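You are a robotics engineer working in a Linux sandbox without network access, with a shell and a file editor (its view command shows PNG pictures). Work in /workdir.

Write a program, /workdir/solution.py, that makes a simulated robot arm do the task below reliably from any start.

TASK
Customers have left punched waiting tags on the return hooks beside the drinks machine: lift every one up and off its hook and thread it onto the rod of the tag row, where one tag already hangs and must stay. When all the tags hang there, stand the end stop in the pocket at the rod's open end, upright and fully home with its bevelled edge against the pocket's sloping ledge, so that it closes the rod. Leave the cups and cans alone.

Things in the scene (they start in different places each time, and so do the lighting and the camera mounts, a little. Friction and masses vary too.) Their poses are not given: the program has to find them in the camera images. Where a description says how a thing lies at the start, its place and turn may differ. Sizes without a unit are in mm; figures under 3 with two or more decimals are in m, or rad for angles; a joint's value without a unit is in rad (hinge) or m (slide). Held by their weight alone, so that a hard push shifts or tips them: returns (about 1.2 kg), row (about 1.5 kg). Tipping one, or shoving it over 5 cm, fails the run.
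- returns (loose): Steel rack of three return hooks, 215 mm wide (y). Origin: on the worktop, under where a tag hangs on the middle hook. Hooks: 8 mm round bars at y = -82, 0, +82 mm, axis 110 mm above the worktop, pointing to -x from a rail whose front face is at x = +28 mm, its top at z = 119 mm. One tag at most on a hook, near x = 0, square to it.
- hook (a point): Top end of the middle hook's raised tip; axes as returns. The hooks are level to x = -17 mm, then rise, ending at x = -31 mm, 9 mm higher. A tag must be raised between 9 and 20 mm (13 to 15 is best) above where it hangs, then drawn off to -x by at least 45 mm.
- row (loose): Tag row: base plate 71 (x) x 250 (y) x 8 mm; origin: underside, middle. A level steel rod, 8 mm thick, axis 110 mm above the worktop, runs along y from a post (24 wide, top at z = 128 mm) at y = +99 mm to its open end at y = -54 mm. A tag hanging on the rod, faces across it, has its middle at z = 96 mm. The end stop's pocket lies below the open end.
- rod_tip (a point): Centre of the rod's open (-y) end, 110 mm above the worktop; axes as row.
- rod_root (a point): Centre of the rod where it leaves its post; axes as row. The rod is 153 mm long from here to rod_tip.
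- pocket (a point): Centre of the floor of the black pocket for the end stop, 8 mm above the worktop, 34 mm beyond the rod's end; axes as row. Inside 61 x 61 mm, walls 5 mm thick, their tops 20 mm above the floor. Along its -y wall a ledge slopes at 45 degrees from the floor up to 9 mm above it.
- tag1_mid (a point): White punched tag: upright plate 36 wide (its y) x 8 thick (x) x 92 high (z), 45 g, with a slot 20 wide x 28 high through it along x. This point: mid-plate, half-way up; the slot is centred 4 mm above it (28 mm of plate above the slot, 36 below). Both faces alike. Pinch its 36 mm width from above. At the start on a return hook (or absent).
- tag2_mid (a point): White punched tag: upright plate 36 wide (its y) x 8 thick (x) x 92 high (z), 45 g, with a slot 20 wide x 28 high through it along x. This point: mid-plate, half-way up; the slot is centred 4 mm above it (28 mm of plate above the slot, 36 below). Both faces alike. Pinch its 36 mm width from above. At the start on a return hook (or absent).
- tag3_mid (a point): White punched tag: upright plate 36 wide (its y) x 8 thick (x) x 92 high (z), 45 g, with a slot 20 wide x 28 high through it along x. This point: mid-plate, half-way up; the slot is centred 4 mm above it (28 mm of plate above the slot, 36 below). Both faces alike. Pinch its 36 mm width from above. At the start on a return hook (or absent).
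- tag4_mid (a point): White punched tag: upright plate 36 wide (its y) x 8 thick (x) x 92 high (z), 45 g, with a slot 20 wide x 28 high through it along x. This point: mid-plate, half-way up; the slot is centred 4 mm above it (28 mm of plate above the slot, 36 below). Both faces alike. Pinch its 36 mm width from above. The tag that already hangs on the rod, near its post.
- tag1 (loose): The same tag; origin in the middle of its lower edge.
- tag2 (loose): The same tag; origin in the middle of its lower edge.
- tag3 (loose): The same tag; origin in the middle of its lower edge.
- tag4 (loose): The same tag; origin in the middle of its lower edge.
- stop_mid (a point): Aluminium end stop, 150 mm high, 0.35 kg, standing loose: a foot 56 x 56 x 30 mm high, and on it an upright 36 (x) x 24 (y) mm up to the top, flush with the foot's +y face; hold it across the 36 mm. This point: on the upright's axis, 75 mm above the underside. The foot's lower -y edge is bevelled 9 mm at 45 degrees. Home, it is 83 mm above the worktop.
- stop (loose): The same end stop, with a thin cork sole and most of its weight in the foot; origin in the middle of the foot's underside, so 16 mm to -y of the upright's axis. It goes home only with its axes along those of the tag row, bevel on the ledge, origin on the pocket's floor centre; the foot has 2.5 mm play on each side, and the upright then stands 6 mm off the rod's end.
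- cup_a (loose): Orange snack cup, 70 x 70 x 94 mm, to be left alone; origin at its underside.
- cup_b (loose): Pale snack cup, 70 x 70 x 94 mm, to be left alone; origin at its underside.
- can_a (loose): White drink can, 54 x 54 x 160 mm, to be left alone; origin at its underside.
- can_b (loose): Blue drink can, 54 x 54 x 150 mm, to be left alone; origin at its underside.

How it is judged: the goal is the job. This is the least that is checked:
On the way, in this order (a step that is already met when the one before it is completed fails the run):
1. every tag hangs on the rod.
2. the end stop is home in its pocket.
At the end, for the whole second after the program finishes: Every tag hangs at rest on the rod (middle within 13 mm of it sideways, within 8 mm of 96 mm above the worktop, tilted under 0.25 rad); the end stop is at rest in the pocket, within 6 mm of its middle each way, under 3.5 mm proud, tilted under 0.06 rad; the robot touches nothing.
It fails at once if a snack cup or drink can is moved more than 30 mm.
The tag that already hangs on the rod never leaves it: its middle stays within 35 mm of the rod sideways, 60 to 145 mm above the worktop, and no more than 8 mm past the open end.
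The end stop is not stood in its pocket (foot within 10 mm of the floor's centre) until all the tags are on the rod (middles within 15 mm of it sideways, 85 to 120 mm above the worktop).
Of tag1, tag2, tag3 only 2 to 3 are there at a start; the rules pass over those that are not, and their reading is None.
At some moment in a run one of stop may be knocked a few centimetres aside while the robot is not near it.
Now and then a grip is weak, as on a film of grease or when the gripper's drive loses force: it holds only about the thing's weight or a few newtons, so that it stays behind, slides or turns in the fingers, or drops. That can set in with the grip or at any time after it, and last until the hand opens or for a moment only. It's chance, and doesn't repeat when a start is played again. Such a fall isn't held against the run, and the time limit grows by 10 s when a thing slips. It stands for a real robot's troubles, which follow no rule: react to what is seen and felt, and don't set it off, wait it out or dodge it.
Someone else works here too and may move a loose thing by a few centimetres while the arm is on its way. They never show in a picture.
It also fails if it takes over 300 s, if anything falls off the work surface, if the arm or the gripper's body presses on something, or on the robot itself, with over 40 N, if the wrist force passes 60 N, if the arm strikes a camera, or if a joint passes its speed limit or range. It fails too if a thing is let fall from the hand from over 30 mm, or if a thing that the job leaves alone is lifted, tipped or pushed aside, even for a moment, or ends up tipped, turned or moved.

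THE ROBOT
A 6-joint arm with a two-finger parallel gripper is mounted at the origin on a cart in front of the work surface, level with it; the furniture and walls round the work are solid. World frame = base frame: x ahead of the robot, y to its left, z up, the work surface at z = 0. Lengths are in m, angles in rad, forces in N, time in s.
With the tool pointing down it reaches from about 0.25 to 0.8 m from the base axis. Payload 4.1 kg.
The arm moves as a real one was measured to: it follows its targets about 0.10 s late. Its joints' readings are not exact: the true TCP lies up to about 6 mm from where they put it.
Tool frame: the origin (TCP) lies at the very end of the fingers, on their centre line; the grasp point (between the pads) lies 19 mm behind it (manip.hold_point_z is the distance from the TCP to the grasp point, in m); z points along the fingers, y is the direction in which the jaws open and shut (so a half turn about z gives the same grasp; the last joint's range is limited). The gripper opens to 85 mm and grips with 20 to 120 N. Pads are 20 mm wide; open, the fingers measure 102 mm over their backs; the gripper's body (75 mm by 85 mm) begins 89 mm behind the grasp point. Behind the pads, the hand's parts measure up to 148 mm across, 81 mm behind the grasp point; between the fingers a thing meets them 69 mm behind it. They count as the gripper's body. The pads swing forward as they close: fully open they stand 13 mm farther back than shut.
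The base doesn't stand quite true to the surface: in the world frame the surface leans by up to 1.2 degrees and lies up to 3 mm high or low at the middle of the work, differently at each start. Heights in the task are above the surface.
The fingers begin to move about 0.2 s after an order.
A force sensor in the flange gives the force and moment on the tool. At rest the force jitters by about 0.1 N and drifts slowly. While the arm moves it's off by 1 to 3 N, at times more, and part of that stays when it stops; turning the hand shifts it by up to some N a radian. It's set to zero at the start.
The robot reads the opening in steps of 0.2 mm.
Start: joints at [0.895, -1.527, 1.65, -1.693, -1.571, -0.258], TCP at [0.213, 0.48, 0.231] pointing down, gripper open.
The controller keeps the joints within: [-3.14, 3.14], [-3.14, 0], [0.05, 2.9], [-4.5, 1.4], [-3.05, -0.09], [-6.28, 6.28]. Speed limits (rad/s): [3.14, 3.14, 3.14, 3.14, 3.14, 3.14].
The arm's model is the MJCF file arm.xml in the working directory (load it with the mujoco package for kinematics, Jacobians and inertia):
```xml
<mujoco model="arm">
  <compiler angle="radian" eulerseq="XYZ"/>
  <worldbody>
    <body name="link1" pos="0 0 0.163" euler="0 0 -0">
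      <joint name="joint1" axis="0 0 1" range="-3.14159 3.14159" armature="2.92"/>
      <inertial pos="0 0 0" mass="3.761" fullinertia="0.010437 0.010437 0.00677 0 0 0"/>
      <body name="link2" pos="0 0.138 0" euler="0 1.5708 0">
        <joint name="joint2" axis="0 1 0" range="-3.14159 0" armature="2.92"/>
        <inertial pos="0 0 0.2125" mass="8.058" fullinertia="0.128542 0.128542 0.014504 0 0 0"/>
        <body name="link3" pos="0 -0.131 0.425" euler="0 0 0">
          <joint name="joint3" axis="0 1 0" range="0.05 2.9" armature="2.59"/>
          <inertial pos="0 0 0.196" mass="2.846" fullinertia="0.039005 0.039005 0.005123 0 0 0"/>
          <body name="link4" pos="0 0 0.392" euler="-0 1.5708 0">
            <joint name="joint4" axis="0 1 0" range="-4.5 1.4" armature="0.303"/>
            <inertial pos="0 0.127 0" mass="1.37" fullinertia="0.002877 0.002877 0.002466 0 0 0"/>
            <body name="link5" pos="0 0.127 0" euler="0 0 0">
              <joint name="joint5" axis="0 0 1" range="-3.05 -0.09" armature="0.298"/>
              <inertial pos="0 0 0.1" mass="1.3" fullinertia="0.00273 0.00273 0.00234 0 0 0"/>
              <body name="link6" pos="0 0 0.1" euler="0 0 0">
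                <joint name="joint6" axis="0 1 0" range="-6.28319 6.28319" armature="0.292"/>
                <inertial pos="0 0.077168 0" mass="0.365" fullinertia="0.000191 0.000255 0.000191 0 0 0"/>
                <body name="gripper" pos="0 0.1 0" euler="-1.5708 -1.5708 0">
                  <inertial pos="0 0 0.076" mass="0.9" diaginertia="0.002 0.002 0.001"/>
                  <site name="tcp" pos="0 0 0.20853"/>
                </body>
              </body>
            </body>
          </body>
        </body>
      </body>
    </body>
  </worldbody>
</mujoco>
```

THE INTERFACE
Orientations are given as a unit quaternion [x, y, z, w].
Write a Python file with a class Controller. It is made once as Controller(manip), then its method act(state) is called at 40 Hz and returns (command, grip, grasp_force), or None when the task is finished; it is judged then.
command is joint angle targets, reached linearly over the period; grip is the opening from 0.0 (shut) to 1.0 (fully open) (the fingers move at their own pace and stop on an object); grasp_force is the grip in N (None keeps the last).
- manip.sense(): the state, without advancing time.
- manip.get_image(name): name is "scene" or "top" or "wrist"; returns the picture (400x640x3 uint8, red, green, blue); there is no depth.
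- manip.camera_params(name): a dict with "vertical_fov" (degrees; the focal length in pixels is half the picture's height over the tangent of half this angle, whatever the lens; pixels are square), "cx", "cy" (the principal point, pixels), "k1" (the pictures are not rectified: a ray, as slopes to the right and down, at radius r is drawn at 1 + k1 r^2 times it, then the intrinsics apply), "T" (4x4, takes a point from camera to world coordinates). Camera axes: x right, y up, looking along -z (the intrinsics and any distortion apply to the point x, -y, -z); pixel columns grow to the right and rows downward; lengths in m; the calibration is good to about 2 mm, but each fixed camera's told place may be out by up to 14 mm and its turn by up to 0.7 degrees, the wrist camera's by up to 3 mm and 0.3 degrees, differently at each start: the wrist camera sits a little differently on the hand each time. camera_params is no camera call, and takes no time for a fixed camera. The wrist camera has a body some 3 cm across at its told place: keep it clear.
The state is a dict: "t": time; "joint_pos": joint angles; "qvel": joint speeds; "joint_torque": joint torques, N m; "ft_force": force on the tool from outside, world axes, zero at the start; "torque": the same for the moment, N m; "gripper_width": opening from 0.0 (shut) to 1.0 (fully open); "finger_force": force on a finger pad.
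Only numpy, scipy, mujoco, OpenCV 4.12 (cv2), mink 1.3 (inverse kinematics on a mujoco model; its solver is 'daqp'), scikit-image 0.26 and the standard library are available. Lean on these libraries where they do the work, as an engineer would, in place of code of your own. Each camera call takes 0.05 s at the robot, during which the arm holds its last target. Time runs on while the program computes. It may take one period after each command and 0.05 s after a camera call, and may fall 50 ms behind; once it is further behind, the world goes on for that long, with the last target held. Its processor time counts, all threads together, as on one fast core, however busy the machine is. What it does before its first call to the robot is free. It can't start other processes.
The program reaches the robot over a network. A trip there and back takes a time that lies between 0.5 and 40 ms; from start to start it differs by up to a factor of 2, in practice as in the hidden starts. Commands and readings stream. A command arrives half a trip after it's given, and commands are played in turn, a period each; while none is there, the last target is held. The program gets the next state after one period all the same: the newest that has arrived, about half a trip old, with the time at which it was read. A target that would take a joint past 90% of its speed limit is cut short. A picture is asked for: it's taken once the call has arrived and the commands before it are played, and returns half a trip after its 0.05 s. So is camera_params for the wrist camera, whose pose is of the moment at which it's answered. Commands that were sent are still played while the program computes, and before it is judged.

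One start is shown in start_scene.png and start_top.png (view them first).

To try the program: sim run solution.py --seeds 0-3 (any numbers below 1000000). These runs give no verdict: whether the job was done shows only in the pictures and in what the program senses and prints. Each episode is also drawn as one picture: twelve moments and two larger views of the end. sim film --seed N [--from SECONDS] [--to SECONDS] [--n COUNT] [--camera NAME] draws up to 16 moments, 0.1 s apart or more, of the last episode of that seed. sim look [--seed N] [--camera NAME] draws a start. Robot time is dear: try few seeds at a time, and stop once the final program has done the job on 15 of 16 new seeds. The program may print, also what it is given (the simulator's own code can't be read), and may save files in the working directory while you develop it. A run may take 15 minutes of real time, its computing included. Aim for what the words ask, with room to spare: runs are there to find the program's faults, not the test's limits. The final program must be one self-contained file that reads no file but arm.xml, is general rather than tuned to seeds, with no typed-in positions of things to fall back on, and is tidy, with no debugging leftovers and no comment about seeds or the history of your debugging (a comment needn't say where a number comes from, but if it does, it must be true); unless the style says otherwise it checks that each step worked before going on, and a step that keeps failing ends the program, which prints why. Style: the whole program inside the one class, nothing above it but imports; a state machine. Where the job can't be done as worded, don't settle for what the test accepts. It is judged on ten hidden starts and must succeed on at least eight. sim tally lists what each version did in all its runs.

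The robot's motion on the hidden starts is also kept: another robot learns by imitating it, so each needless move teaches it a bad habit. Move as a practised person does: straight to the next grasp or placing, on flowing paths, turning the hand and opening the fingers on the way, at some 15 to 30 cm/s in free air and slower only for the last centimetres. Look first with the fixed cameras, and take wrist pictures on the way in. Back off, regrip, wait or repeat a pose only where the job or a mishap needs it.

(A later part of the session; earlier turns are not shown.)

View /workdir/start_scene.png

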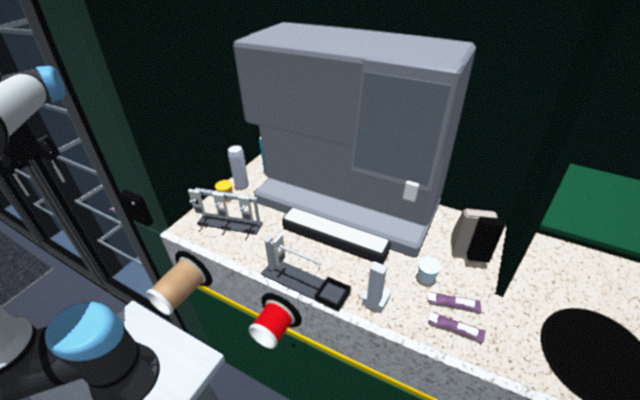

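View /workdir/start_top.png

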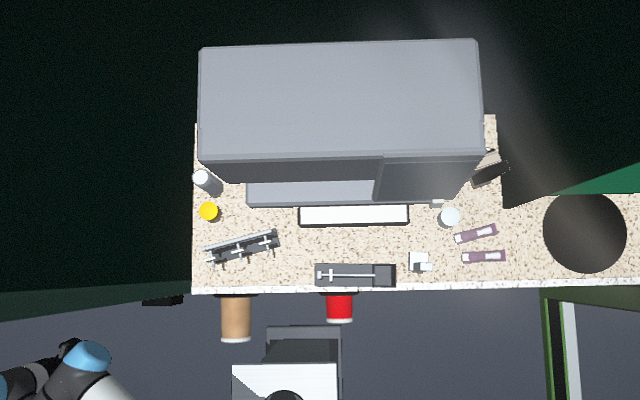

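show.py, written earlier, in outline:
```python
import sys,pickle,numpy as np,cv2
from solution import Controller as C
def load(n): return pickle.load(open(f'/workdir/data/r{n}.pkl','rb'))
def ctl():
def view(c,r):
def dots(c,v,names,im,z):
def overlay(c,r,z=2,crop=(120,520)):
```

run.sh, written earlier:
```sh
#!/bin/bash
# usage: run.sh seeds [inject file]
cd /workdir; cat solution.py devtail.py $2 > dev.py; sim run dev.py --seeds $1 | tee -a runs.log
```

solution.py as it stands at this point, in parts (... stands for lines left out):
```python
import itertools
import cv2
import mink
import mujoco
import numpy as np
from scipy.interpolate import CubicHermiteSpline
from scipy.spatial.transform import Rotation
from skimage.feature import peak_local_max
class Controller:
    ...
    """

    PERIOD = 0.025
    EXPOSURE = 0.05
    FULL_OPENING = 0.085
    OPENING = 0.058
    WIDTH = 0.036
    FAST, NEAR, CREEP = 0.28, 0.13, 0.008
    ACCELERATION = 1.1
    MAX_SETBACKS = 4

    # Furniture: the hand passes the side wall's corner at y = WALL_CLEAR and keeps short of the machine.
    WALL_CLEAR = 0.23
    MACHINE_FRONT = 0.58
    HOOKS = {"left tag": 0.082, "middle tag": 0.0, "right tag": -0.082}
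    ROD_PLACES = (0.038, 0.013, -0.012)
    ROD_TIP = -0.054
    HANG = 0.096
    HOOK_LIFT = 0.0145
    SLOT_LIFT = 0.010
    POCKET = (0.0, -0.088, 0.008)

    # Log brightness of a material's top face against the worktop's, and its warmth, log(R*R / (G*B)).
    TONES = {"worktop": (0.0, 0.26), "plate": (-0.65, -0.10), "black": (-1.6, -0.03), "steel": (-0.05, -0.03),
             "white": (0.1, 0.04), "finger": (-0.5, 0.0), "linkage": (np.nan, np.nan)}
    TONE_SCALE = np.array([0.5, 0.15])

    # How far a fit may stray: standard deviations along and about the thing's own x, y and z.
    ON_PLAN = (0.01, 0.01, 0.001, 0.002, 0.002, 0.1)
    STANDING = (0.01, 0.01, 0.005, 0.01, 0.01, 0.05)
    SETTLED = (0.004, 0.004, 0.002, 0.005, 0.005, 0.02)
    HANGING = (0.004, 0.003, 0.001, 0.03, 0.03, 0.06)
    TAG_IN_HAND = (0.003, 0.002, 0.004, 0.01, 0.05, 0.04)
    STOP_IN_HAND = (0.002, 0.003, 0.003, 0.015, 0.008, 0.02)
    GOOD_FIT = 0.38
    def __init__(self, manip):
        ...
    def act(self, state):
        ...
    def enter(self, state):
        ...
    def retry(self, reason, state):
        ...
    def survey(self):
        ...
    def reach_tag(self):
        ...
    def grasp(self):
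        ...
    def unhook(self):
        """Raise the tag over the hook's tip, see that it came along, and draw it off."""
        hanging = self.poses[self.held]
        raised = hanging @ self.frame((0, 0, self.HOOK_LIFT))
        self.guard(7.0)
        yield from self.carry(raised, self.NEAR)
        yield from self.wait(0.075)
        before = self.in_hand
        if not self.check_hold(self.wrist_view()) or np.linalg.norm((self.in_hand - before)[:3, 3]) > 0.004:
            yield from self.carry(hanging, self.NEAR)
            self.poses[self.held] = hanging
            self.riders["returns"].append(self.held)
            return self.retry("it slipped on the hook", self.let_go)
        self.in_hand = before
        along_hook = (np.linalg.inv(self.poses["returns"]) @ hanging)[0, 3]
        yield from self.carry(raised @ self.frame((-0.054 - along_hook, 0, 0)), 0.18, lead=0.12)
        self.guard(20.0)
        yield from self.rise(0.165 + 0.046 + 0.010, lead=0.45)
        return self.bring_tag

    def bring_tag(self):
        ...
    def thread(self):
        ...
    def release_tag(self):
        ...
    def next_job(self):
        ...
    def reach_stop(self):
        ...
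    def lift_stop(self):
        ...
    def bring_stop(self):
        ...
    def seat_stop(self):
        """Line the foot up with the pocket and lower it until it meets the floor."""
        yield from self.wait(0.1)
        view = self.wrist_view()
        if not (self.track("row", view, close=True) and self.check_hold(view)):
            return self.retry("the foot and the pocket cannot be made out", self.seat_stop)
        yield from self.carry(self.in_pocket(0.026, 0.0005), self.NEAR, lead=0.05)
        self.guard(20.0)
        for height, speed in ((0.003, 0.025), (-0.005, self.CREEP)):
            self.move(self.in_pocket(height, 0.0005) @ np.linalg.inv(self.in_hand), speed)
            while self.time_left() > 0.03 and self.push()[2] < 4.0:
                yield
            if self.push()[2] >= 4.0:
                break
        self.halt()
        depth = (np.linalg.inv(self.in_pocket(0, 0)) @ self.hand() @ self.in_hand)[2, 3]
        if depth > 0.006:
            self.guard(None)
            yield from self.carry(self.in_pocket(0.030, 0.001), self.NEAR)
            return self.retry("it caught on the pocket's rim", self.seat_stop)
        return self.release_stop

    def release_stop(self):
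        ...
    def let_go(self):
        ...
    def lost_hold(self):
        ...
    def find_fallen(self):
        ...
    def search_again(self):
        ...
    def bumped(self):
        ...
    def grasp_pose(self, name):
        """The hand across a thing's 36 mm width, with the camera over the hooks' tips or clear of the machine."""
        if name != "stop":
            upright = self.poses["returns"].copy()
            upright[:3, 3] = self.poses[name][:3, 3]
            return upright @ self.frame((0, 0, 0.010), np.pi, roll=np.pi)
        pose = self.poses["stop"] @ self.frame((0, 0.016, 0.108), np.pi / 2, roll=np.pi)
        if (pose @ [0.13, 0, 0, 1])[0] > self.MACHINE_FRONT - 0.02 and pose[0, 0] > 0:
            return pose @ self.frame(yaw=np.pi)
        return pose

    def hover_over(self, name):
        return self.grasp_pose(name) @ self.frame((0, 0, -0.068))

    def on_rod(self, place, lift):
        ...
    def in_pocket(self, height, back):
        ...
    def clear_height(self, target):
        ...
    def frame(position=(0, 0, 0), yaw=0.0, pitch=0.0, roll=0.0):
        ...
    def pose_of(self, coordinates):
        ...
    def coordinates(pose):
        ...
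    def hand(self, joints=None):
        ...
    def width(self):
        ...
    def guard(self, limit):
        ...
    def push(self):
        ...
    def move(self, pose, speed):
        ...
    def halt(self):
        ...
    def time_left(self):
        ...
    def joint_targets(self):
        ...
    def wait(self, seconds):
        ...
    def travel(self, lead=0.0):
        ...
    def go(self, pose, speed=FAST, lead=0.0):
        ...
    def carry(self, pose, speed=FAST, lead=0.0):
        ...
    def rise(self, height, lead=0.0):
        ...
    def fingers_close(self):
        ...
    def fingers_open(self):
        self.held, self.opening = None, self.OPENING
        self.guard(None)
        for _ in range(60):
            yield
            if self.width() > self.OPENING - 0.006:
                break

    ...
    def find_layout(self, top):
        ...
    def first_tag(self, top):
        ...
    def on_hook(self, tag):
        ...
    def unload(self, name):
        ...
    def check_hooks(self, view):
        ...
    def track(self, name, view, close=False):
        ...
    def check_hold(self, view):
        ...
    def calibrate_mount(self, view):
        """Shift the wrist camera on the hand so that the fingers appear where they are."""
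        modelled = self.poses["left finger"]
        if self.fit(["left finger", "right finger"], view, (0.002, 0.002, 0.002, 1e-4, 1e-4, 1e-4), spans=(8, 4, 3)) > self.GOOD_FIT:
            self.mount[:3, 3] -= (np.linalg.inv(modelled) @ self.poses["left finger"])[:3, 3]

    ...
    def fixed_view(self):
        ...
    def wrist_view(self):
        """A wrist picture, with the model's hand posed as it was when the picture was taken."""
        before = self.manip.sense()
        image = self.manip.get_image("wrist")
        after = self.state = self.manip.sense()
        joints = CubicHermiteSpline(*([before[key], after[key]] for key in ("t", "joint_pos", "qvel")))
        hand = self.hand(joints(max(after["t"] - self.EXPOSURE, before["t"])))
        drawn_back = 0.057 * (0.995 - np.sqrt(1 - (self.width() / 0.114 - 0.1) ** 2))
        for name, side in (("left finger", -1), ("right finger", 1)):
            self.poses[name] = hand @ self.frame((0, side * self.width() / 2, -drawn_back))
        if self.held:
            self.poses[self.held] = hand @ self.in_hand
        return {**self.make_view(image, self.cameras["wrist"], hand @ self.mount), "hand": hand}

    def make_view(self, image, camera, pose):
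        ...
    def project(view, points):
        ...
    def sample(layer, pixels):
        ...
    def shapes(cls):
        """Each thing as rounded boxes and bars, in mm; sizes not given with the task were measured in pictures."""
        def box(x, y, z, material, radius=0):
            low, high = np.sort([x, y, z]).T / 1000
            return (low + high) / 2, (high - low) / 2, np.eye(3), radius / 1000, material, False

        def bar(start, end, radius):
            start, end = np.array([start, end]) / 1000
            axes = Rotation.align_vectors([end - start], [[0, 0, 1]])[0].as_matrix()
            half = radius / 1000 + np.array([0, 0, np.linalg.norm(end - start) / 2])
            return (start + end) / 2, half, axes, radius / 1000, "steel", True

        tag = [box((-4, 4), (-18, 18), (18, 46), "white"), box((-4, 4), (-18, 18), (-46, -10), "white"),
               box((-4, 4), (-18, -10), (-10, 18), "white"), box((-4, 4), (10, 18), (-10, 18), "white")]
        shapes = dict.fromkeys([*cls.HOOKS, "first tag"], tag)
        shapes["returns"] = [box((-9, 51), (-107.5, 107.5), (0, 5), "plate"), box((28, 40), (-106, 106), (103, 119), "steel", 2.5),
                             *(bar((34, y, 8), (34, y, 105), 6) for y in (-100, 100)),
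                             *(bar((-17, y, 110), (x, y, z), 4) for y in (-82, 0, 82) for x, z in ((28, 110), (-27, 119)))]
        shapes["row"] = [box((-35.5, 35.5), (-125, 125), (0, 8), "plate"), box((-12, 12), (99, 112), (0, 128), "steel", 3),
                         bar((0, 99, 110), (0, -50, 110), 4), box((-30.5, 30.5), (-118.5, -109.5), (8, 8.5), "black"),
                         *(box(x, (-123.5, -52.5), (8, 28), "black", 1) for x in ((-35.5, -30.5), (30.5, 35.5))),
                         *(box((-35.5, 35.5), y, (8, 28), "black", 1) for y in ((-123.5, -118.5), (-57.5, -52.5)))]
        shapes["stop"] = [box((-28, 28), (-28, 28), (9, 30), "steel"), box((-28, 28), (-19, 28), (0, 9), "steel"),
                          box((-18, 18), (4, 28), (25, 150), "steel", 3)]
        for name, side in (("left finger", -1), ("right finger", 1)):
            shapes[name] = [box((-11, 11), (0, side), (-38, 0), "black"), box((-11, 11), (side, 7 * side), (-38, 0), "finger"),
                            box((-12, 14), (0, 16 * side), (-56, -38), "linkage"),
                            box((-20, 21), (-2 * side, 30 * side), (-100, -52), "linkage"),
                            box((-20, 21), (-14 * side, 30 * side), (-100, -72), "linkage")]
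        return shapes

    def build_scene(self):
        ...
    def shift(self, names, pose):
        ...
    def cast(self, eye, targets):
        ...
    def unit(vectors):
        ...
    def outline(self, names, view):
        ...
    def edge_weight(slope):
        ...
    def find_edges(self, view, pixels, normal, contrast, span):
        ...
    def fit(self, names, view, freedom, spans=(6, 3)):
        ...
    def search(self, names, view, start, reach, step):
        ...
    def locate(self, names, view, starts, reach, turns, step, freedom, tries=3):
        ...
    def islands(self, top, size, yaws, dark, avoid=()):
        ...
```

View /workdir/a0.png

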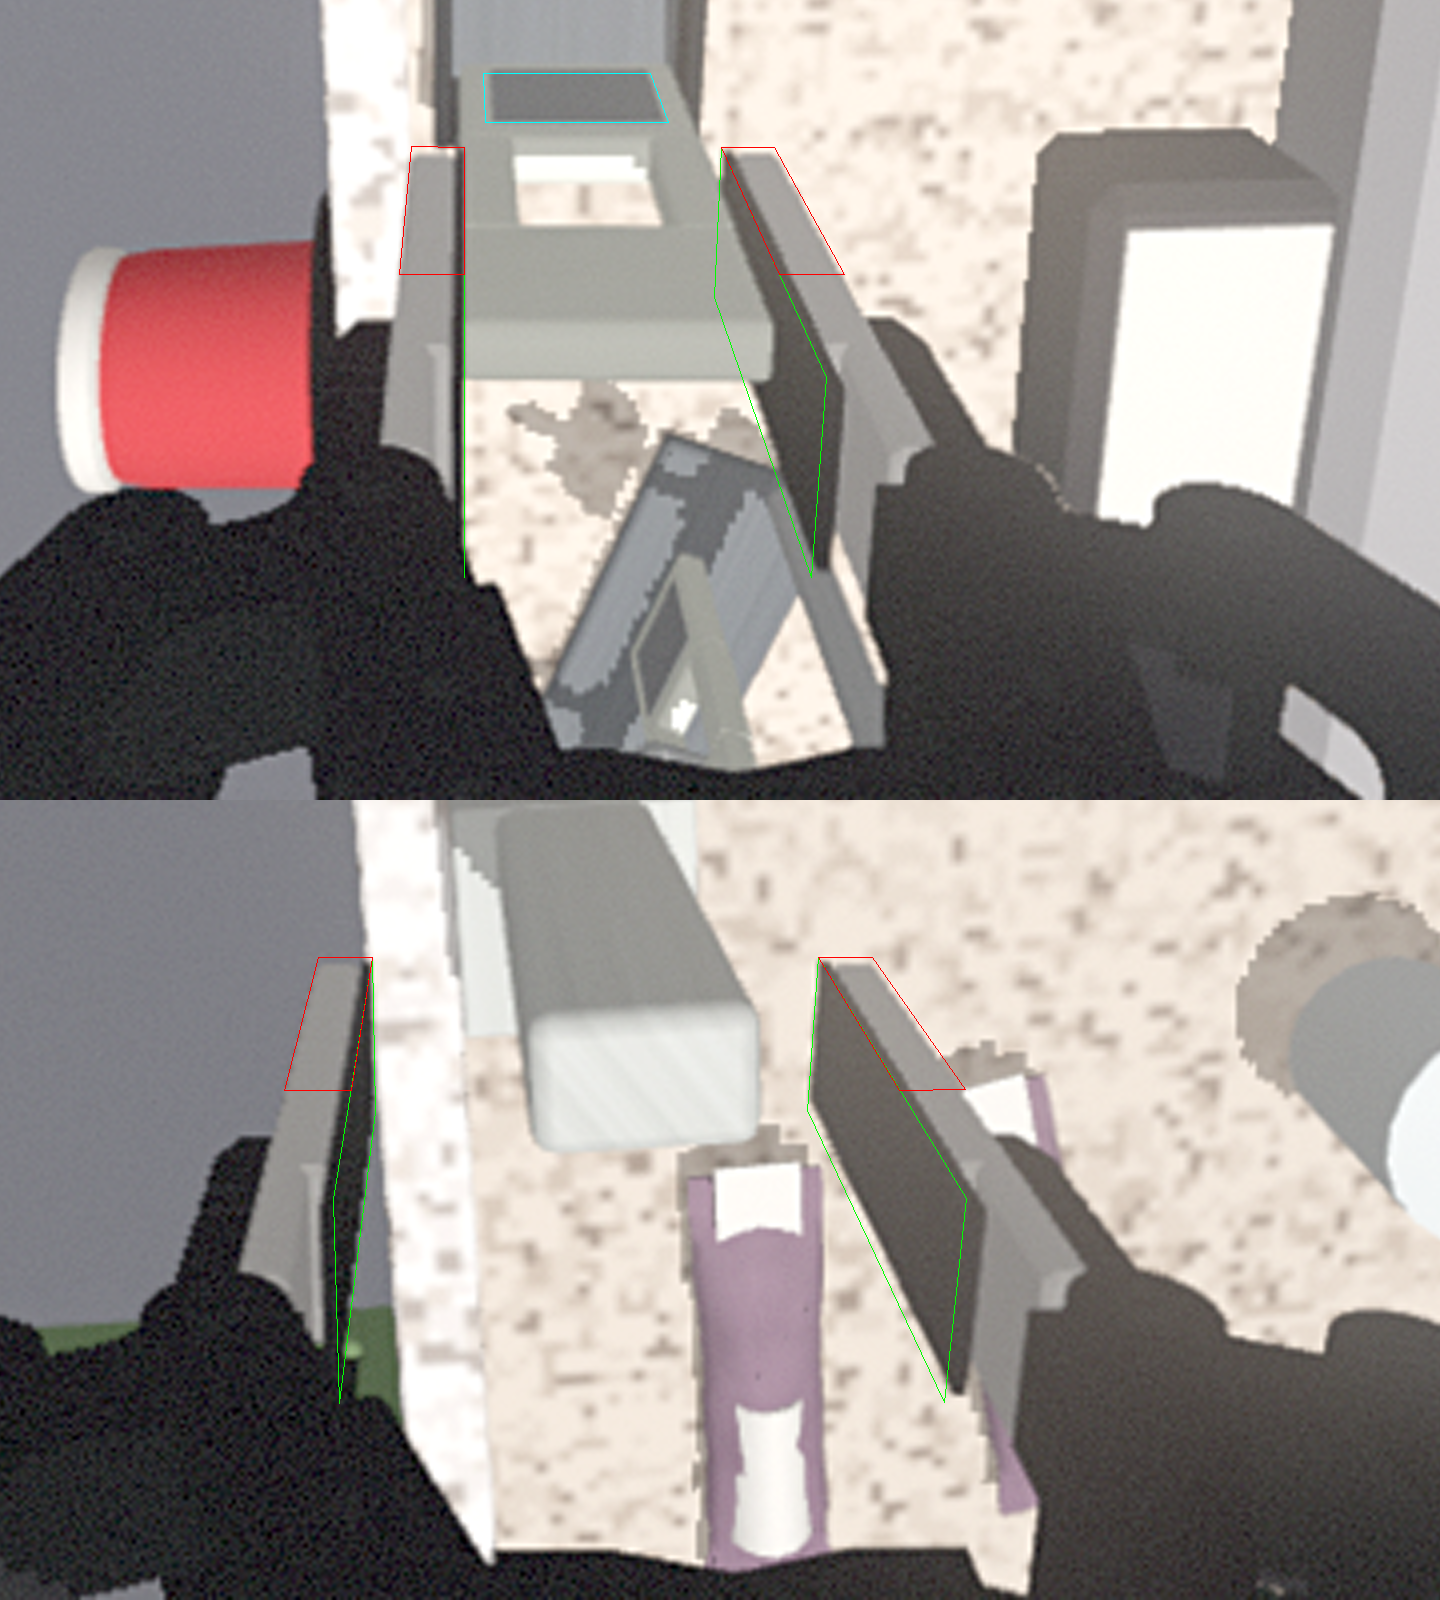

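```bash
cd /workdir; python3 - <<'E'
s=open('solution.py').read()
a=s.index('            shapes[name] = [box((-11, 11)'); b=s.index('        return shapes')
s=s[:a]+'''            shapes[name] = [box((-10, 10), (0, 1.5 * side), (-60, 0), "black"),
                            box((-10, 10), (1.5 * side, 7 * side), (-45, 0), "finger"),
                            box((-10, 10), (1.5 * side, 17 * side), (-70, -45), "linkage"),
                            box((-19, 19), (4 * side, 28 * side), (-90, -68), "linkage"),
                            box((-19, 19), (-2 * side, 50 * side), (-110, -82), "linkage")]
'''+s[b:]
s=s.replace('''box((-4, 4), (10, 18), (-10, 18), "white")]''','''box((-4, 4), (10, 18), (-10, 18), "white"),
               box((-4.1, 4.1), (-14, 14), (-42, -18), "label")]''')
s=s.replace('"white": (0.1, 0.04),','"white": (0.1, 0.04), "label": (-0.5, -0.03),')
open('solution.py','w').write(s)
E
python3 - <<'E'
from show import *
import glob
D=load(1727); c=ctl(); out=[]
for i in (1,2,4,20):
    r=D['views'][i]; v=view(c,r); c.poses=r['fits'][-1][1]
    u,w=np.meshgrid(np.arange(640),np.arange(400)); d=np.dstack([(u-v['centre'][0])/v['focal'],-(w-v['centre'][1])/v['focal'],-np.ones(u.shape)])
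    g,_,t=c.cast(v['pose'][:3,3],d@v['pose'][:3,:3].T+v['pose'][:3,3])
    im=r['im'][:,:,::-1].copy(); im[np.isnan(t[...,0]),2]=160; out.append(im)
sheet(out,2,'a0.png')
def cal(im,cam,H,w):
    v=c.make_view(im,cam,cam['T']); back=0.057*(0.995-np.sqrt(1-(w/0.114-0.1)**2)); c.poses={}
    for n,s in (('left finger',-1),('right finger',1)): c.poses[n]=H@c.frame((0,s*w/2,-back))
    P=c.poses['left finger']; sc=c.fit(['left finger','right finger'],v,(.002,.002,.002,1e-4,1e-4,1e-4),(8,4,3)); return round(sc,2),(np.linalg.inv(P)@c.poses['left finger'])[:3,3]*1000
for f in sorted(glob.glob('data/p1*')):
    d=pickle.load(open(f,'rb'))
    for s in d['shots']: print(s['name'],cal(s['im'],s['cam'],c.hand(s['e']['joint_pos']),s['e']['gripper_width']*.085))
for f in sorted(glob.glob('data/p0*')):
    d=pickle.load(open(f,'rb')); print(f,cal(*d['wrist'],c.hand(d['state']['joint_pos']),.085))
E
```

View /workdir/a0.png

```text
start (np.float64(0.55), array([-0.88,  1.29, -1.4 ]))
still (np.float64(0.64), array([-0.94,  1.26, -1.44]))
still (np.float64(0.65), array([-0.89,  1.24, -1.62]))
still (np.float64(0.68), array([-0.91,  1.25, -1.65]))
moving (np.float64(0.64), array([-0.87,  1.21, -1.42]))
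still (np.float64(0.59), array([-0.85,  1.24, -1.59]))
moving (np.float64(0.65), array([-0.85,  1.26, -2.2 ]))
still (np.float64(0.6), array([-0.93,  1.27, -1.59]))
still (np.float64(0.65), array([-0.95,  1.24, -1.65]))
still (np.float64(0.6), array([-0.9 ,  1.25, -1.62]))
still (np.float64(0.67), array([-0.89,  1.24, -1.63]))
still (np.float64(0.64), array([-0.82,  1.26, -1.18]))
g (np.float64(0.73), array([-0.85,  1.21, -2.11]))
g (np.float64(0.75), array([-0.81,  1.14, -2.21]))
g (np.float64(0.77), array([-0.9 ,  1.13, -2.05]))
g (np.float64(0.81), array([-1.11,  1.13, -1.06]))
start (np.float64(0.55), array([-0.39, -1.61, -0.92]))
still (np.float64(0.59), array([-0.4 , -1.65, -1.35]))
still (np.float64(0.61), array([-0.39, -1.61, -0.93]))
still (np.float64(0.71), array([-0.43, -1.67, -1.52]))
moving (np.float64(0.66), array([-0.42, -1.68, -1.43]))
still (np.float64(0.63), array([-0.39, -1.67, -1.23]))
moving (np.float64(0.59), array([-0.39, -1.6 , -1.57]))
still (np.float64(0.55), array([-0.39, -1.64, -1.37]))
still (np.float64(0.63), array([-0.45, -1.64, -1.15]))
still (np.float64(0.62), array([-0.43, -1.56, -0.87]))
still (np.float64(0.68), array([-0.45, -1.65, -1.48]))
still (np.float64(0.65), array([-0.37, -1.66, -1.68]))
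g (np.float64(0.69), array([-0.3 , -1.72, -1.89]))
g (np.float64(0.66), array([-0.46, -1.69, -1.58]))
g (np.float64(0.64), array([-0.6 , -1.64, -1.15]))
g (np.float64(0.68), array([-1.05, -1.64, -0.44]))
data/p0_0_921.pkl (np.float64(0.55), array([-0.33, -1.63, -1.09]))
data/p0_10_1547.pkl (np.float64(0.57), array([-0.99, -1.48, -2.89]))
data/p0_11_1550.pkl (np.float64(0.54), array([-1.75,  1.29, -0.94]))
data/p0_12_1553.pkl (np.float64(0.55), array([ 1.62,  0.06, -3.06]))
data/p0_13_1556.pkl (np.float64(0.54), array([ 0.76,  1.87, -1.15]))
data/p0_14_1581.pkl (np.float64(0.55), array([-0.45,  0.99, -0.9 ]))
data/p0_15_1584.pkl (np.float64(0.54), array([ 1.15, -2.4 , -2.5 ]))
data/p0_16_1587.pkl (np.float64(0.52), array([-0.75, -0.18, -0.91]))
data/p0_17_1594.pkl (np.float64(0.55), array([ 2.4 , -0.17, -1.96]))
data/p0_1_922.pkl (np.float64(0.55), array([-0.82,  1.27, -1.46]))
data/p0_2_1482.pkl (np.float64(0.55), array([ 0.88,  0.43, -1.72]))
data/p0_3_1480.pkl (np.float64(0.56), array([-1.59,  0.78, -1.55]))
data/p0_4_1489.pkl (np.float64(0.57), array([ 2.67,  1.05, -0.81]))
data/p0_5_1488.pkl (np.float64(0.55), array([ 1.41,  0.47, -2.  ]))
data/p0_6_1515.pkl (np.float64(0.54), array([ 0.65,  1.24, -2.23]))
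data/p0_7_1521.pkl (np.float64(0.56), array([-0.09, -0.66, -2.51]))
data/p0_8_1518.pkl (np.float64(0.57), array([ 0.73, -0.39, -1.68]))
data/p0_9_1524.pkl (np.float64(0.53), array([ 0.95,  1.54, -0.62]))
```

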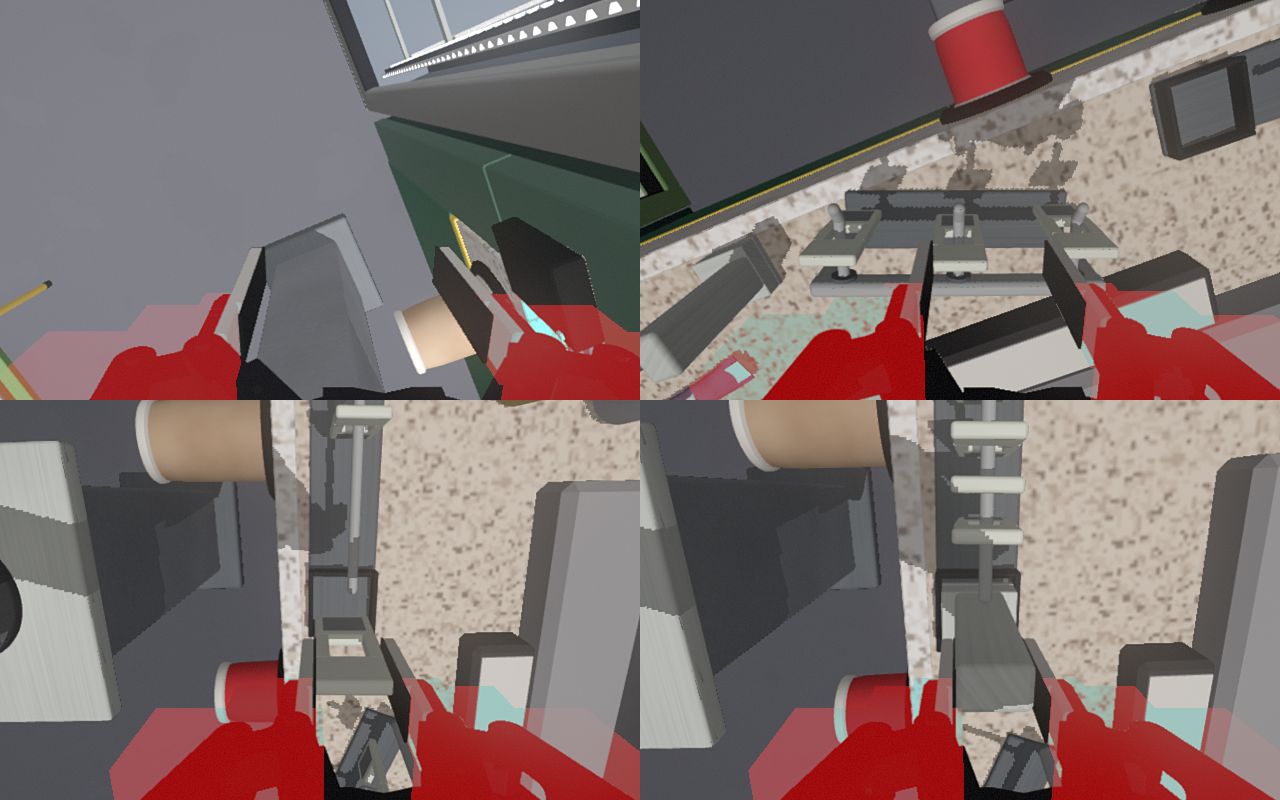

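```bash
cd /workdir; python3 - <<'E'
s=open('solution.py').read()
s=s.replace('(0, 1.5 * side), (-60, 0), "black")','(0, 1.5 * side), (-61.5, -1.5), "black")').replace('(-45, 0), "finger")','(-45, -1.5), "finger")')
s=s.replace('''        self.held, self.opening = None, self.OPENING
        self.guard(None)
''','''        if self.held:
            self.poses[self.held] = self.pose_of(self.goal) @ self.in_hand
        self.held, self.opening = None, self.OPENING
        self.guard(None)
''')
s=s.replace('''        for height, speed in ((0.003, 0.025), (-0.005, self.CREEP)):''','''        for height, speed in ((0.017, self.CREEP), (0.003, 0.04), (-0.006, self.CREEP)):''')
s=s.replace("0.28, 0.13, 0.008","0.28, 0.13, 0.011").replace("self.in_pocket(0.026, 0.0005)","self.in_pocket(0.024, 0.0005)")
s=s.replace("upright @ self.frame((0, 0, 0.010)","upright @ self.frame((0, 0, 0.004)").replace("self.frame((0, 0.016, 0.108)","self.frame((0, 0.016, 0.104)").replace("(0, 0, -0.068)","(0, 0, -0.070)")
s=s.replace("0.165 + 0.046 + 0.010","0.21")
open('solution.py','w').write(s)
E
./run.sh 2-9 | grep -v drawn
```

```text
seed 2: ran (37.27 s, 0.46 s of it while the program computed)
  peaks (forces smoothed over 0.04 s; joint_speed as a share of its limit): {'wrist_N': 15.65, 'joint_speed': 0.74}; upsets: ['stop was moved 19 mm at 28.0 s']
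  printed:
    Done at 35.7 s: 3 tags threaded and the stop is home.
    saved /workdir/data/r1884.pkl
seed 3: ran (41.55 s, 0.38 s of it while the program computed)
  peaks (forces smoothed over 0.04 s; joint_speed as a share of its limit): {'wrist_N': 14.11, 'joint_speed': 0.76}; upsets: ['stop was moved 25 mm at 12.1 s']
  printed:
    21.6 s, right tag: it slipped on the hook
    Done at 40.0 s: 3 tags threaded and the stop is home.
    saved /workdir/data/r1891.pkl
seed 4: ran (36.0 s, 0.4 s of it while the program computed)
  peaks (forces smoothed over 0.04 s; joint_speed as a share of its limit): {'wrist_N': 13.46, 'joint_speed': 0.72}
  printed:
    Done at 34.4 s: 3 tags threaded and the stop is home.
    saved /workdir/data/r1889.pkl
seed 5: ran (31.94 s, 0.29 s of it while the program computed)
  peaks (forces smoothed over 0.04 s; joint_speed as a share of its limit): {'wrist_N': 17.73, 'joint_speed': 0.74}
  printed:
    Done at 30.4 s: 2 tags threaded and the stop is home.
    saved /workdir/data/r1888.pkl
seed 6: ran (30.47 s, 0.4 s of it while the program computed)
  peaks (forces smoothed over 0.04 s; joint_speed as a share of its limit): {'wrist_N': 10.62, 'joint_speed': 0.74}; upsets: ['stop knocked at 9.2 s']
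  printed:
    3.4 s, left tag: not on its hook
    22.2 s, stop: it has been moved
    Done at 28.9 s: 2 tags threaded and the stop is home.
    saved /workdir/data/r1922.pkl
seed 7: ran (30.77 s, 0.61 s of it while the program computed)
  peaks (forces smoothed over 0.04 s; joint_speed as a share of its limit): {'wrist_N': 13.72, 'joint_speed': 0.77}; upsets: ['stop knocked at 14.6 s']
  printed:
    20.0 s, stop: it has been moved
    Done at 29.2 s: 2 tags threaded and the stop is home.
    saved /workdir/data/r1930.pkl
seed 8: ran (31.24 s, 0.36 s of it while the program computed)
  peaks (forces smoothed over 0.04 s; joint_speed as a share of its limit): {'wrist_N': 10.68, 'joint_speed': 0.74}; upsets: ['stop was moved 16 mm at 8.1 s']
  printed:
    14.0 s, left tag: it slipped on the hook
    Done at 29.7 s: 2 tags threaded and the stop is home.
    saved /workdir/data/r1933.pkl
seed 9: ran (32.5 s, 0.4 s of it while the program computed)
  peaks (forces smoothed over 0.04 s; joint_speed as a share of its limit): {'wrist_N': 9.91, 'joint_speed': 0.71}; upsets: ['stop was moved 22 mm at 23.9 s']
  printed:
    9.4 s, middle tag: the slot and the rod cannot be made out
    20.0 s, left tag: the slot and the rod cannot be made out
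    Done at 31.0 s: 2 tags threaded and the stop is home.
    saved /workdir/data/r1941.pkl
8 run
```

```bash
cd /workdir; for r in 1884 1891 1889 1888 1922 1930 1933 1941; do echo == $r; python3 show.py $r | grep -v '>>' | grep -v ' v0 ' | awk '{$NF="";print}' | cut -c1-110; done > o.txt; grep -E "==|returns \[|stop" o.txt | grep -v "returns score" | head -150
```

```bash
cd /workdir; for r in 1891 1933 1941; do python3 show.py $r | grep -E "tag score.* hand|row score|let_go"; done
```

```text
== 1884
0.50 v1 left tag score 0.54 returns [ 1.4 82. 96. ] [-4. 0.4 0.4] 4 
0.50 v1 middle tag score 0.62 returns [-0.2 0.4 96. ] [-0. -0.3 0.4] 8 
0.50 v1 right tag score 0.65 returns [ 0. -82.5 96. ] [0.2 0.3 0.1] 4 
3.38 v2 left tag score 0.53 returns [ 2.7 82.7 95.9] [-1.4 0.5 0.5] 12 
3.38 v2 middle tag score 0.52 returns [ 2.9 0.3 95.6] [-2.1 0.4 0.5] 15 
3.38 v2 right tag score 0.57 returns [ 3.1 -82.1 95.5] [-0.9 0.1 0.4] 8 
11.82 v7 left tag score 0.50 returns [ 2.9 82. 95.2] [-1.1 0.2 -0. ] 8 
11.82 v7 middle tag score 0.44 returns [ 2.5 -0.1 95.6] [2.7 0.4 0.1] 8 
20.32 v12 middle tag score 0.55 returns [ 2.8 -0.3 95.7] [-0. 0.1 -0. ] 12 
28.65 v17 stop score 0.75 world [ 474.7 -438. -5.9] [-145.4 0.2 -0.3] 24 
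30.28 v18 stop score 0.72 hand [ -15.9 0.5 -103.2] [-90. 0.2 0.3] 4 
32.19 v19 stop score 0.66 hand [ -15.4 1.1 -103.1] [-90.1 0.4 0.5] 4 
32.60 v20 stop score 0.72 hand [ -15.2 1.1 -103.4] [-90.1 0.5 0.6] 4 
34.85 v21 stop score 0.67 world [ 419.2 -269.5 5.3] [-10.2 0.5 0.5] 4 
== 1891
0.53 v1 left tag score 0.72 returns [-5.7 81.7 96. ] [-0.2 -0.1 -0.1] 8 
0.53 v1 middle tag score 0.45 returns [ 0.9 -1.5 96. ] [-0.5 -0.4 0.2] 4 
0.53 v1 right tag score 0.46 returns [ 0.4 -82.5 96. ] [ 2.7 0.1 -0.2] 8 
3.52 v2 left tag score 0.42 returns [-3.3 82.1 95.6] [-0.8 -0.3 0.1] 8 
3.52 v2 middle tag score 0.46 returns [ 2. -0.3 95.6] [ 2.2 -0.1 -0.4] 8 
3.52 v2 right tag score 0.51 returns [ 2.3 -82.5 95.7] [ 1.4 0.4 -0.8] 9 
11.73 v7 middle tag score 0.47 returns [ 1.8 -0.4 95.6] [-1. -0.1 -0. ] 10 
11.73 v7 right tag score 0.51 returns [ 2.5 -82.8 95.6] [ 3. 0.2 -0.6] 4 
19.73 v12 right tag score 0.42 returns [ 2.6 -82.4 95.5] [-0.8 0. 0. ] 12 
22.88 v14 right tag score 0.41 returns [ 2.9 -82.9 95.5] [-0.2 0. 1.9] 16 
31.56 v19 stop score 0.47 world [ 477.8 -414.6 -9.4] [95.2 0.5 -1. ] 28 
33.36 v20 stop score 0.51 hand [ -16.8 -0.4 -103.7] [-89.9 -0.1 0.2] 8 
35.98 v21 stop score 0.43 hand [ -16.7 -0.3 -103.3] [-90. -0.1 0.2] 4 
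36.98 v22 stop score 0.50 hand [ -16.1 -0. -103.3] [-90. -0. 0.4] 4 
39.19 v23 stop score 0.49 world [424. 34.9 0.5] [-8.2 -0.7 0.3] 8 
== 1889
0.51 v1 left tag score 0.58 returns [ 3.2 82.3 95.9] [-4.2 0.1 0.3] 4 
0.51 v1 middle tag score 0.77 returns [ 5.4 -0.9 96. ] [-1.9 -0.1 0. ] 8 
0.51 v1 right tag score 0.79 returns [ 6.5 -79.7 96. ] [-3.6 0.2 1. ] 4 
3.58 v2 left tag score 0.47 returns [ 1.2 82.6 95.8] [-1.4 0.4 0.4] 8 
3.58 v2 middle tag score 0.51 returns [ 4.2 0.4 95.5] [-0.3 0.3 1. ] 16 
3.58 v2 right tag score 0.49 returns [ 6.2 -82.3 95.6] [-1.9 0.3 0. ] 8 
12.01 v7 left tag score 0.49 returns [ 2. 82.2 95.2] [-1.1 0.1 0.1] 8 
12.01 v7 middle tag score 0.45 returns [ 4.6 -0.3 95.6] [ 2. 0.2 -0.3] 4 
20.44 v12 middle tag score 0.50 returns [ 4.5 -0.1 95.3] [-1.1 0. -0. ] 12 
28.05 v17 stop score 0.61 world [ 489.3 -378.4 1.1] [65.8 0.8 0.3] 24 
29.72 v18 stop score 0.57 hand [-1.560e+01 1.000e-01 -1.029e+02] [-90.4 -0.1 0.4] 4 
31.00 v19 stop score 0.54 hand [ -15.5 0.3 -102.2] [-90.5 -0. 0.3] 4 
31.41 v20 stop score 0.62 hand [ -15.4 0.3 -102. ] [-90.5 -0. 0.3] 8 
33.60 v21 stop score 0.64 world [ 418.2 -259. 11.3] [-7.8 1.5 -0.6] 4 
== 1888
0.53 v1 left tag score 0.68 returns [ 6.3 80.3 96. ] [ 0.1 -0.6 -0.1] 7 
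0.53 v1 middle tag score 0.46 returns [-6.6 0.5 96. ] [ 0.7 0. -0.1] 4 
0.53 v1 right tag score 0.49 returns [ -0.1 -81.2 96. ] [1.3 0.6 0.1] 4 
3.77 v2 left tag score 0.54 returns [ 7. 82.2 95.5] [-0.7 -0.2 0.5] 8 
3.77 v2 middle tag score 0.12 returns [ 5.6 3.4 96. ] [-0.2 -0.2 0.1] 8 
3.77 v2 right tag score 0.58 returns [ 0.5 -82.6 95.7] [ 0.6 0.1 -0.7] 8 
12.57 v7 middle tag score 0.12 returns [ 3.9 2.9 95.9] [-0.1 0.1 -0.1] 12 
12.57 v7 right tag score 0.52 returns [ 1. -82.4 95.4] [-1. 0.3 -0.2] 4 
21.77 v12 stop score 0.70 world [ 456. -458. -9.2] [23.2 -0.2 0.5] 20 
23.51 v13 stop score 0.69 hand [ -15.9 -0.6 -103.9] [-89.8 -0.1 0.6] 8 
26.23 v14 stop score 0.65 hand [ -15.9 -0.3 -103.8] [-89.9 -0. 0.5] 6 
27.26 v15 stop score 0.66 hand [-1.570e+01 -1.000e-01 -1.035e+02] [-90.3 -0. 0.5] 4 
29.50 v16 stop score 0.68 world [434.7 24.3 7. ] [-10.9 0.1 0.9] 4 
== 1922
0.50 v1 left tag score 0.48 returns [-3.8 82.7 96. ] [-3.6 1.2 -0.1] 8 
0.50 v1 middle tag score 0.46 returns [ 5.7 0.9 96. ] [-1. 0.4 0.2] 4 
0.50 v1 right tag score 0.50 returns [-13.1 -83.4 96. ] [ 0.1 -0.1 -0.1] 8 
3.38 v2 left tag score 0.58 returns [-3.4 82.4 95.8] [-1.6 0.4 0.4] 10 
3.38 v2 middle tag score 0.48 returns [ 6.5 0.6 95.9] [-2.3 0.3 0.3] 16 
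3.38 v2 right tag score 0.16 returns [ 2.8 -78.5 96. ] [ 0.3 -1. 0.6] 4 
4.51 v3 left tag score 0.48 returns [-2.6 82.1 95.2] [-1. 0.1 0.3] 8 
4.51 v3 middle tag score 0.44 returns [ 6.7 -0.3 95.6] [ 2.5 0.3 -0.3] 8 
4.51 v3 right tag score 0.15 returns [ 6.7 -78.5 95.9] [ 2. 0.1 -0.2] 12 
13.47 v8 middle tag score 0.42 returns [ 6.8 0.1 95.4] [-0.9 -0.1 -0.1] 8 
13.47 v8 right tag score 0.13 returns [-14.1 -82. 96. ] [-0.3 0.6 -0.4] 4 
22.18 v13 stop score 0.67 world [ 464.2 -429.8 4.3] [-54.9 0.4 -0.4] 20 
22.82 v14 stop score 0.65 world [ 464.3 -430.3 4.2] [-55.4 0.4 -0.7] 28 
24.38 v15 stop score 0.60 hand [ 16. 0.2 -103.8] [90.1 -0. -0.4] 4 
25.43 v16 stop score 0.53 hand [ 16. 0.4 -103.9] [90. -0.1 -0.4] 4 
25.85 v17 stop score 0.53 hand [ 16.1 0.6 -103.7] [89.9 -0.2 -0.4] 4 
28.11 v18 stop score 0.48 world [ 434.8 -348.6 13. ] [-4.4 0.8 -0.6] 0 
== 1930
0.54 v1 left tag score 0.65 returns [-2.6 82.9 96. ] [-4. 1.4 0.6] 4 
0.54 v1 middle tag score 0.51 returns [-11.6 -0. 96. ] [ 0.6 -0.3 -0.1] 4 
0.54 v1 right tag score 0.70 returns [ 2. -84.5 96. ] [0.1 0.6 0.1] 4 
3.66 v2 left tag score 0.62 returns [ 0.6 83. 95.8] [-1.7 0.2 1. ] 8 
3.66 v2 middle tag score 0.14 returns [ 8.2 4.2 96. ] [-0.6 -0.9 -0. ] 12 
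3.66 v2 right tag score 0.46 returns [ 4.3 -82.4 95.6] [-0.7 -0.4 0.2] 8 
11.66 v7 left tag score 0.44 returns [ 1. 82.2 95.2] [-2.3 -0.1 0.6] 8 
11.66 v7 middle tag score 0.10 returns [ 3.8 6. 96. ] [-0. -1.2 0.2] 4 
20.03 v12 stop score 0.21 world [ 434.9 -384.3 -1.4] [12.9 -0. -0.1] 24 
20.03 v12 stop score 0.53 world [ 422.7 -387.9 -6.5] [14.4 -0.6 0.2] 251 
21.00 v13 stop score 0.64 world [ 423.4 -387.6 -8. ] [13.6 -0.6 0.4] 20 
22.60 v14 stop score 0.57 hand [ -16.1 -0.2 -103. ] [-90.5 -0.1 -0. ] 4 
25.20 v15 stop score 0.54 hand [ -15.6 -0.2 -102.5] [-90.4 -0.2 0. ] 4 
26.22 v16 stop score 0.58 hand [ -15.4 0. -103. ] [-90.2 -0.1 0.3] 4 
28.36 v17 stop score 0.63 world [498.9 50.5 9.4] [ 6.8 -0.8 0.6] 4 
== 1933
0.51 v1 left tag score 0.55 returns [-0.3 82.3 96. ] [-0.9 0.4 0.5] 4 
0.51 v1 middle tag score 0.44 returns [-5.9 -2.5 96. ] [-0.3 -0.1 -0. ] 8 
0.51 v1 right tag score 0.62 returns [ 1.1 -81.6 96. ] [-1.6 0.9 0.3] 4 
3.39 v2 left tag score 0.60 returns [ 0.4 82.3 95.7] [-1.7 0.3 0.5] 8 
3.39 v2 middle tag score 0.12 returns [ 4.5 3. 95.9] [-0. -0.3 0.4] 8 
3.39 v2 right tag score 0.49 returns [ 2.3 -82.2 95.3] [-1.1 0.1 0. ] 8 
12.24 v7 left tag score 0.49 returns [ 1. 82.2 95.5] [-1.5 0.7 0.2] 8 
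12.24 v7 middle tag score 0.10 returns [ 3.5 -4.2 96. ] [0.4 0. 0. ] 4 
15.28 v9 left tag score 0.48 returns [ 0.2 82.1 95.4] [-2.4 0.5 0.7] 8 
15.28 v9 middle tag score 0.10 returns [ 4. -4.9 96. ] [ 0.3 -0.1 -0.3] 8 
23.73 v14 stop score 0.72 world [ 428.8 -460. 0.9] [-20.6 0.3 -0.6] 19 
25.41 v15 stop score 0.66 hand [ -15.9 0.2 -103.7] [-90.1 0.1 0.3] 8 
26.27 v16 stop score 0.65 hand [ -15.7 0.2 -103.3] [-90.1 0.1 0.3] 0 
26.68 v17 stop score 0.69 hand [ -15.7 0.2 -103.2] [-90.1 0.1 0.3] 4 
28.86 v18 stop score 0.67 world [ 443.3 -364.3 10. ] [-3.3 0.4 -0.4] 4 
== 1941
0.50 v1 left tag score 0.49 returns [-3.3 82.4 96. ] [-2.1 0.6 0.4] 4 
0.50 v1 middle tag score 0.65 returns [ 1.3 1. 96. ] [-4.3 -0.6 0.4] 8 
0.50 v1 right tag score 0.25 returns [ 5.9 -82.2 96. ] [ 0.6 -0.5 -0.1] 4 
3.48 v2 left tag score 0.44 returns [-2.4 81.8 95.7] [-0.9 0.4 1.4] 12 
3.48 v2 middle tag score 0.41 returns [ 2. 0.1 95.7] [-0. 0.1 -0.1] 4 
3.48 v2 right tag score 0.10 returns [-13.5 -82.6 96. ] [-0.1 -0.4 -0.3] 8 
14.03 v9 left tag score 0.41 returns [-2. 81.9 95.6] [-0.6 0.2 0.5] 12 
14.03 v9 right tag score 0.12 returns [ 8. -79.6 96. ] [ 2.4 -0.3 -0.5] 12 
24.28 v16 stop score 0.53 world [ 408.4 -483.3 3.8] [-8. 1.8 -0.3] 19 
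26.09 v17 stop score 0.44 hand [ -15.7 -0.4 -102.3] [-89.7 0. -0.3] 4 
27.27 v18 stop score 0.53 hand [ -15. -0.3 -102.6] [-89.7 -0. 0. ] 4 
27.71 v19 stop score 0.56 hand [ -15.1 -0.2 -102.7] [-90. -0. 0.] 4 
30.12 v20 stop score 0.64 world [ 438.7 -290.6 11.5] [ 0.4 0.9 -0.4] 4
```

```text
0.04    v0 row score 0.73 world [4.369e+02 1.129e+02 2.000e-01] [-7.3 -0.1 -0. ] 71 ms
5.18    v3 left tag score 0.46 hand [-1.   0.4 -5.8] [ 1.796e+02 -1.000e-01 -1.000e-01] 8 ms
7.23    v4 row score 0.70 world [436.  122.2  -6.8] [-7.9 -1.  -0.2] 28 ms
7.23    v4 left tag score 0.48 hand [-1.2  0.3 -6.2] [179.8  -0.2  -0. ] 4 ms
8.22    v5 row score 0.67 world [436.6 122.4  -7.6] [-7.9 -1.  -0.2] 12 ms
8.22    v5 left tag score 0.44 hand [-1.1  0.1 -5.8] [-179.9   -0.2   -0.3] 8 ms
13.26    v8 middle tag score 0.39 hand [-0.8  0.2 -5.2] [179.8   0.   -0.2] 8 ms
15.31    v9 row score 0.63 world [436.2 121.8  -7.7] [-7.9 -1.  -0.4] 36 ms
15.31    v9 middle tag score 0.44 hand [-1.   0.3 -5.5] [179.5  -0.3  -0. ] 4 ms
16.21    v10 row score 0.66 world [436.6 122.4  -7.7] [-7.9 -1.  -0.4] 12 ms
16.21    v10 middle tag score 0.44 hand [-1.   0.1 -6. ] [180.    0.2  -0.3] 4 ms
21.26    v13 right tag score 0.38 hand [-1.1  0.2 -5.6] [179.9   0.   -0.2] 7 ms
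21.56 >> let_go right tag
24.41    v15 right tag score 0.42 hand [-0.9  0.2 -5. ] [179.8   0.    0.8] 8 ms
26.71    v16 row score 0.68 world [436.1 121.8  -7.6] [-7.9 -1.1 -0.4] 36 ms
26.71    v16 right tag score 0.40 hand [-1.1  0.1 -5.6] [179.8  -0.3   1. ] 4 ms
27.62    v17 row score 0.65 world [436.6 122.5  -7.6] [-7.9 -1.  -0.4] 16 ms
27.62    v17 right tag score 0.43 hand [-1.3  0.1 -6.3] [-180.    -0.     0.3] 4 ms
35.98    v21 row score 0.71 world [436.1 121.6  -8.1] [-7.9 -1.  -0.4] 36 ms
36.98    v22 row score 0.72 world [436.6 122.2  -8. ] [-7.9 -1.  -0.4] 12 ms
39.19    v23 row score 0.67 world [436.7 122.2  -8. ] [-7.9 -0.8 -0.4] 4 ms
0.04    v0 row score 0.71 world [ 4.498e+02 -2.808e+02  2.000e-01] [-3.4  0.  -0. ] 60 ms
5.01    v3 right tag score 0.51 hand [-1.1 -0.3 -6.7] [179.6   0.3   0. ] 4 ms
7.54    v4 row score 0.71 world [ 448.3 -276.4    1.7] [-3.2  0.4 -0.5] 36 ms
7.54    v4 right tag score 0.50 hand [-1.  -0.2 -5.6] [179.7  -0.2   0.2] 5 ms
8.45    v5 row score 0.74 world [ 448.4 -276.2    1.3] [-3.1  0.4 -0.6] 12 ms
8.45    v5 right tag score 0.52 hand [ -1.3  -0.3 -12.1] [ 1.8e+02 -8.0e-01  1.0e-01] 4 ms
13.80    v8 left tag score 0.55 hand [ -0.9  -0.2 -10.7] [179.4   0.3   0.2] 7 ms
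14.03 >> let_go left tag
16.84    v10 left tag score 0.53 hand [-1.3 -0.3 -7.5] [178.1   0.4   0.6] 4 ms
19.95    v11 row score 0.72 world [ 448.2 -276.7    1. ] [-3.2  0.4 -0.8] 28 ms
19.95    v11 left tag score 0.47 hand [-1.1 -0.3 -7. ] [178.2   0.4   0.5] 4 ms
20.86    v12 row score 0.73 world [ 448.4 -276.3    1.1] [-3.1  0.4 -0.8] 12 ms
20.86    v12 left tag score 0.52 hand [-1.4 -0.6 -7.3] [179.    0.5   0.3] 4 ms
26.27    v16 row score 0.78 world [ 448.3 -276.3    1. ] [-3.1  0.4 -0.9] 24 ms
26.68    v17 row score 0.77 world [ 448.3 -276.5    0.5] [-3.2  0.4 -1. ] 12 ms
28.86    v18 row score 0.73 world [ 448.4 -276.5    0.5] [-3.2  0.4 -1. ] 4 ms
0.04    v0 row score 0.68 world [ 4.552e+02 -1.939e+02  2.000e-01] [-0.8  0.1 -0. ] 60 ms
5.17    v3 middle tag score 0.42 hand [-0.3 -0.3 -6.7] [179.5  -0.   -0.2] 4 ms
7.60    v4 row score 0.59 world [ 438.4 -202.6    3.8] [ 0.   0.9 -0.2] 32 ms
7.60    v4 middle tag score 0.41 hand [-0.7 -0.2 -7.7] [180.    0.4  -0. ] 4 ms
8.61    v5 row score 0.57 world [ 438.4 -202.1    4.2] [ 0.3  0.9 -0.3] 16 ms
8.61    v5 middle tag score 0.38 hand [-0.8 -0.3 -8. ] [-179.9    0.5   -0. ] 4 ms
9.68    v6 row score 0.55 world [ 438.1 -202.1    4.1] [ 0.2  1.  -0.5] 28 ms
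9.68    v6 middle tag score 0.42 hand [-1.1 -0.3 -8.6] [-179.7    0.6   -0. ] 4 ms
10.58    v7 row score 0.57 world [ 438.5 -202.2    4.1] [ 0.2  1.  -0.6] 8 ms
10.58    v7 middle tag score 0.38 hand [-0.9 -0.2 -8.3] [-1.798e+02  6.000e-01 -1.000e-01] 8 ms
15.61    v10 left tag score 0.43 hand [-1.2 -0.  -6.8] [179.5   0.3   0.2] 4 ms
18.33    v11 row score 0.56 world [ 438.1 -202.3    4.1] [ 0.1  1.  -0.7] 32 ms
18.33    v11 left tag score 0.41 hand [-1.4 -0.1 -7.3] [-179.9    0.5    0.2] 4 ms
19.23    v12 row score 0.58 world [ 438.5 -202.3    4. ] [ 0.2  1.  -0.7] 12 ms
19.23    v12 left tag score 0.38 hand [-1.5 -0.2 -7.6] [-1.8e+02  5.0e-01  1.0e-01] 6 ms
20.31    v13 row score 0.55 world [ 438.1 -202.3    4. ] [ 0.2  1.  -0.8] 28 ms
20.31    v13 left tag score 0.41 hand [-1.8 -0.2 -8.2] [-1.796e+02  7.000e-01  1.000e-01] 8 ms
21.22    v14 row score 0.57 world [ 438.5 -202.2    3.9] [ 0.2  1.  -0.8] 11 ms
21.22    v14 left tag score 0.39 hand [-1.6 -0.2 -7.8] [-179.8    0.6   -0. ] 4 ms
27.27    v18 row score 0.63 world [ 438.4 -201.7    4.2] [ 0.3  1.  -0.8] 31 ms
27.71    v19 row score 0.61 world [ 438.3 -202.3    4.1] [ 0.2  1.  -0.8] 12 ms
30.12    v20 row score 0.57 world [ 438.5 -202.3    3.6] [ 0.3  0.9 -0.8] 4 ms
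```

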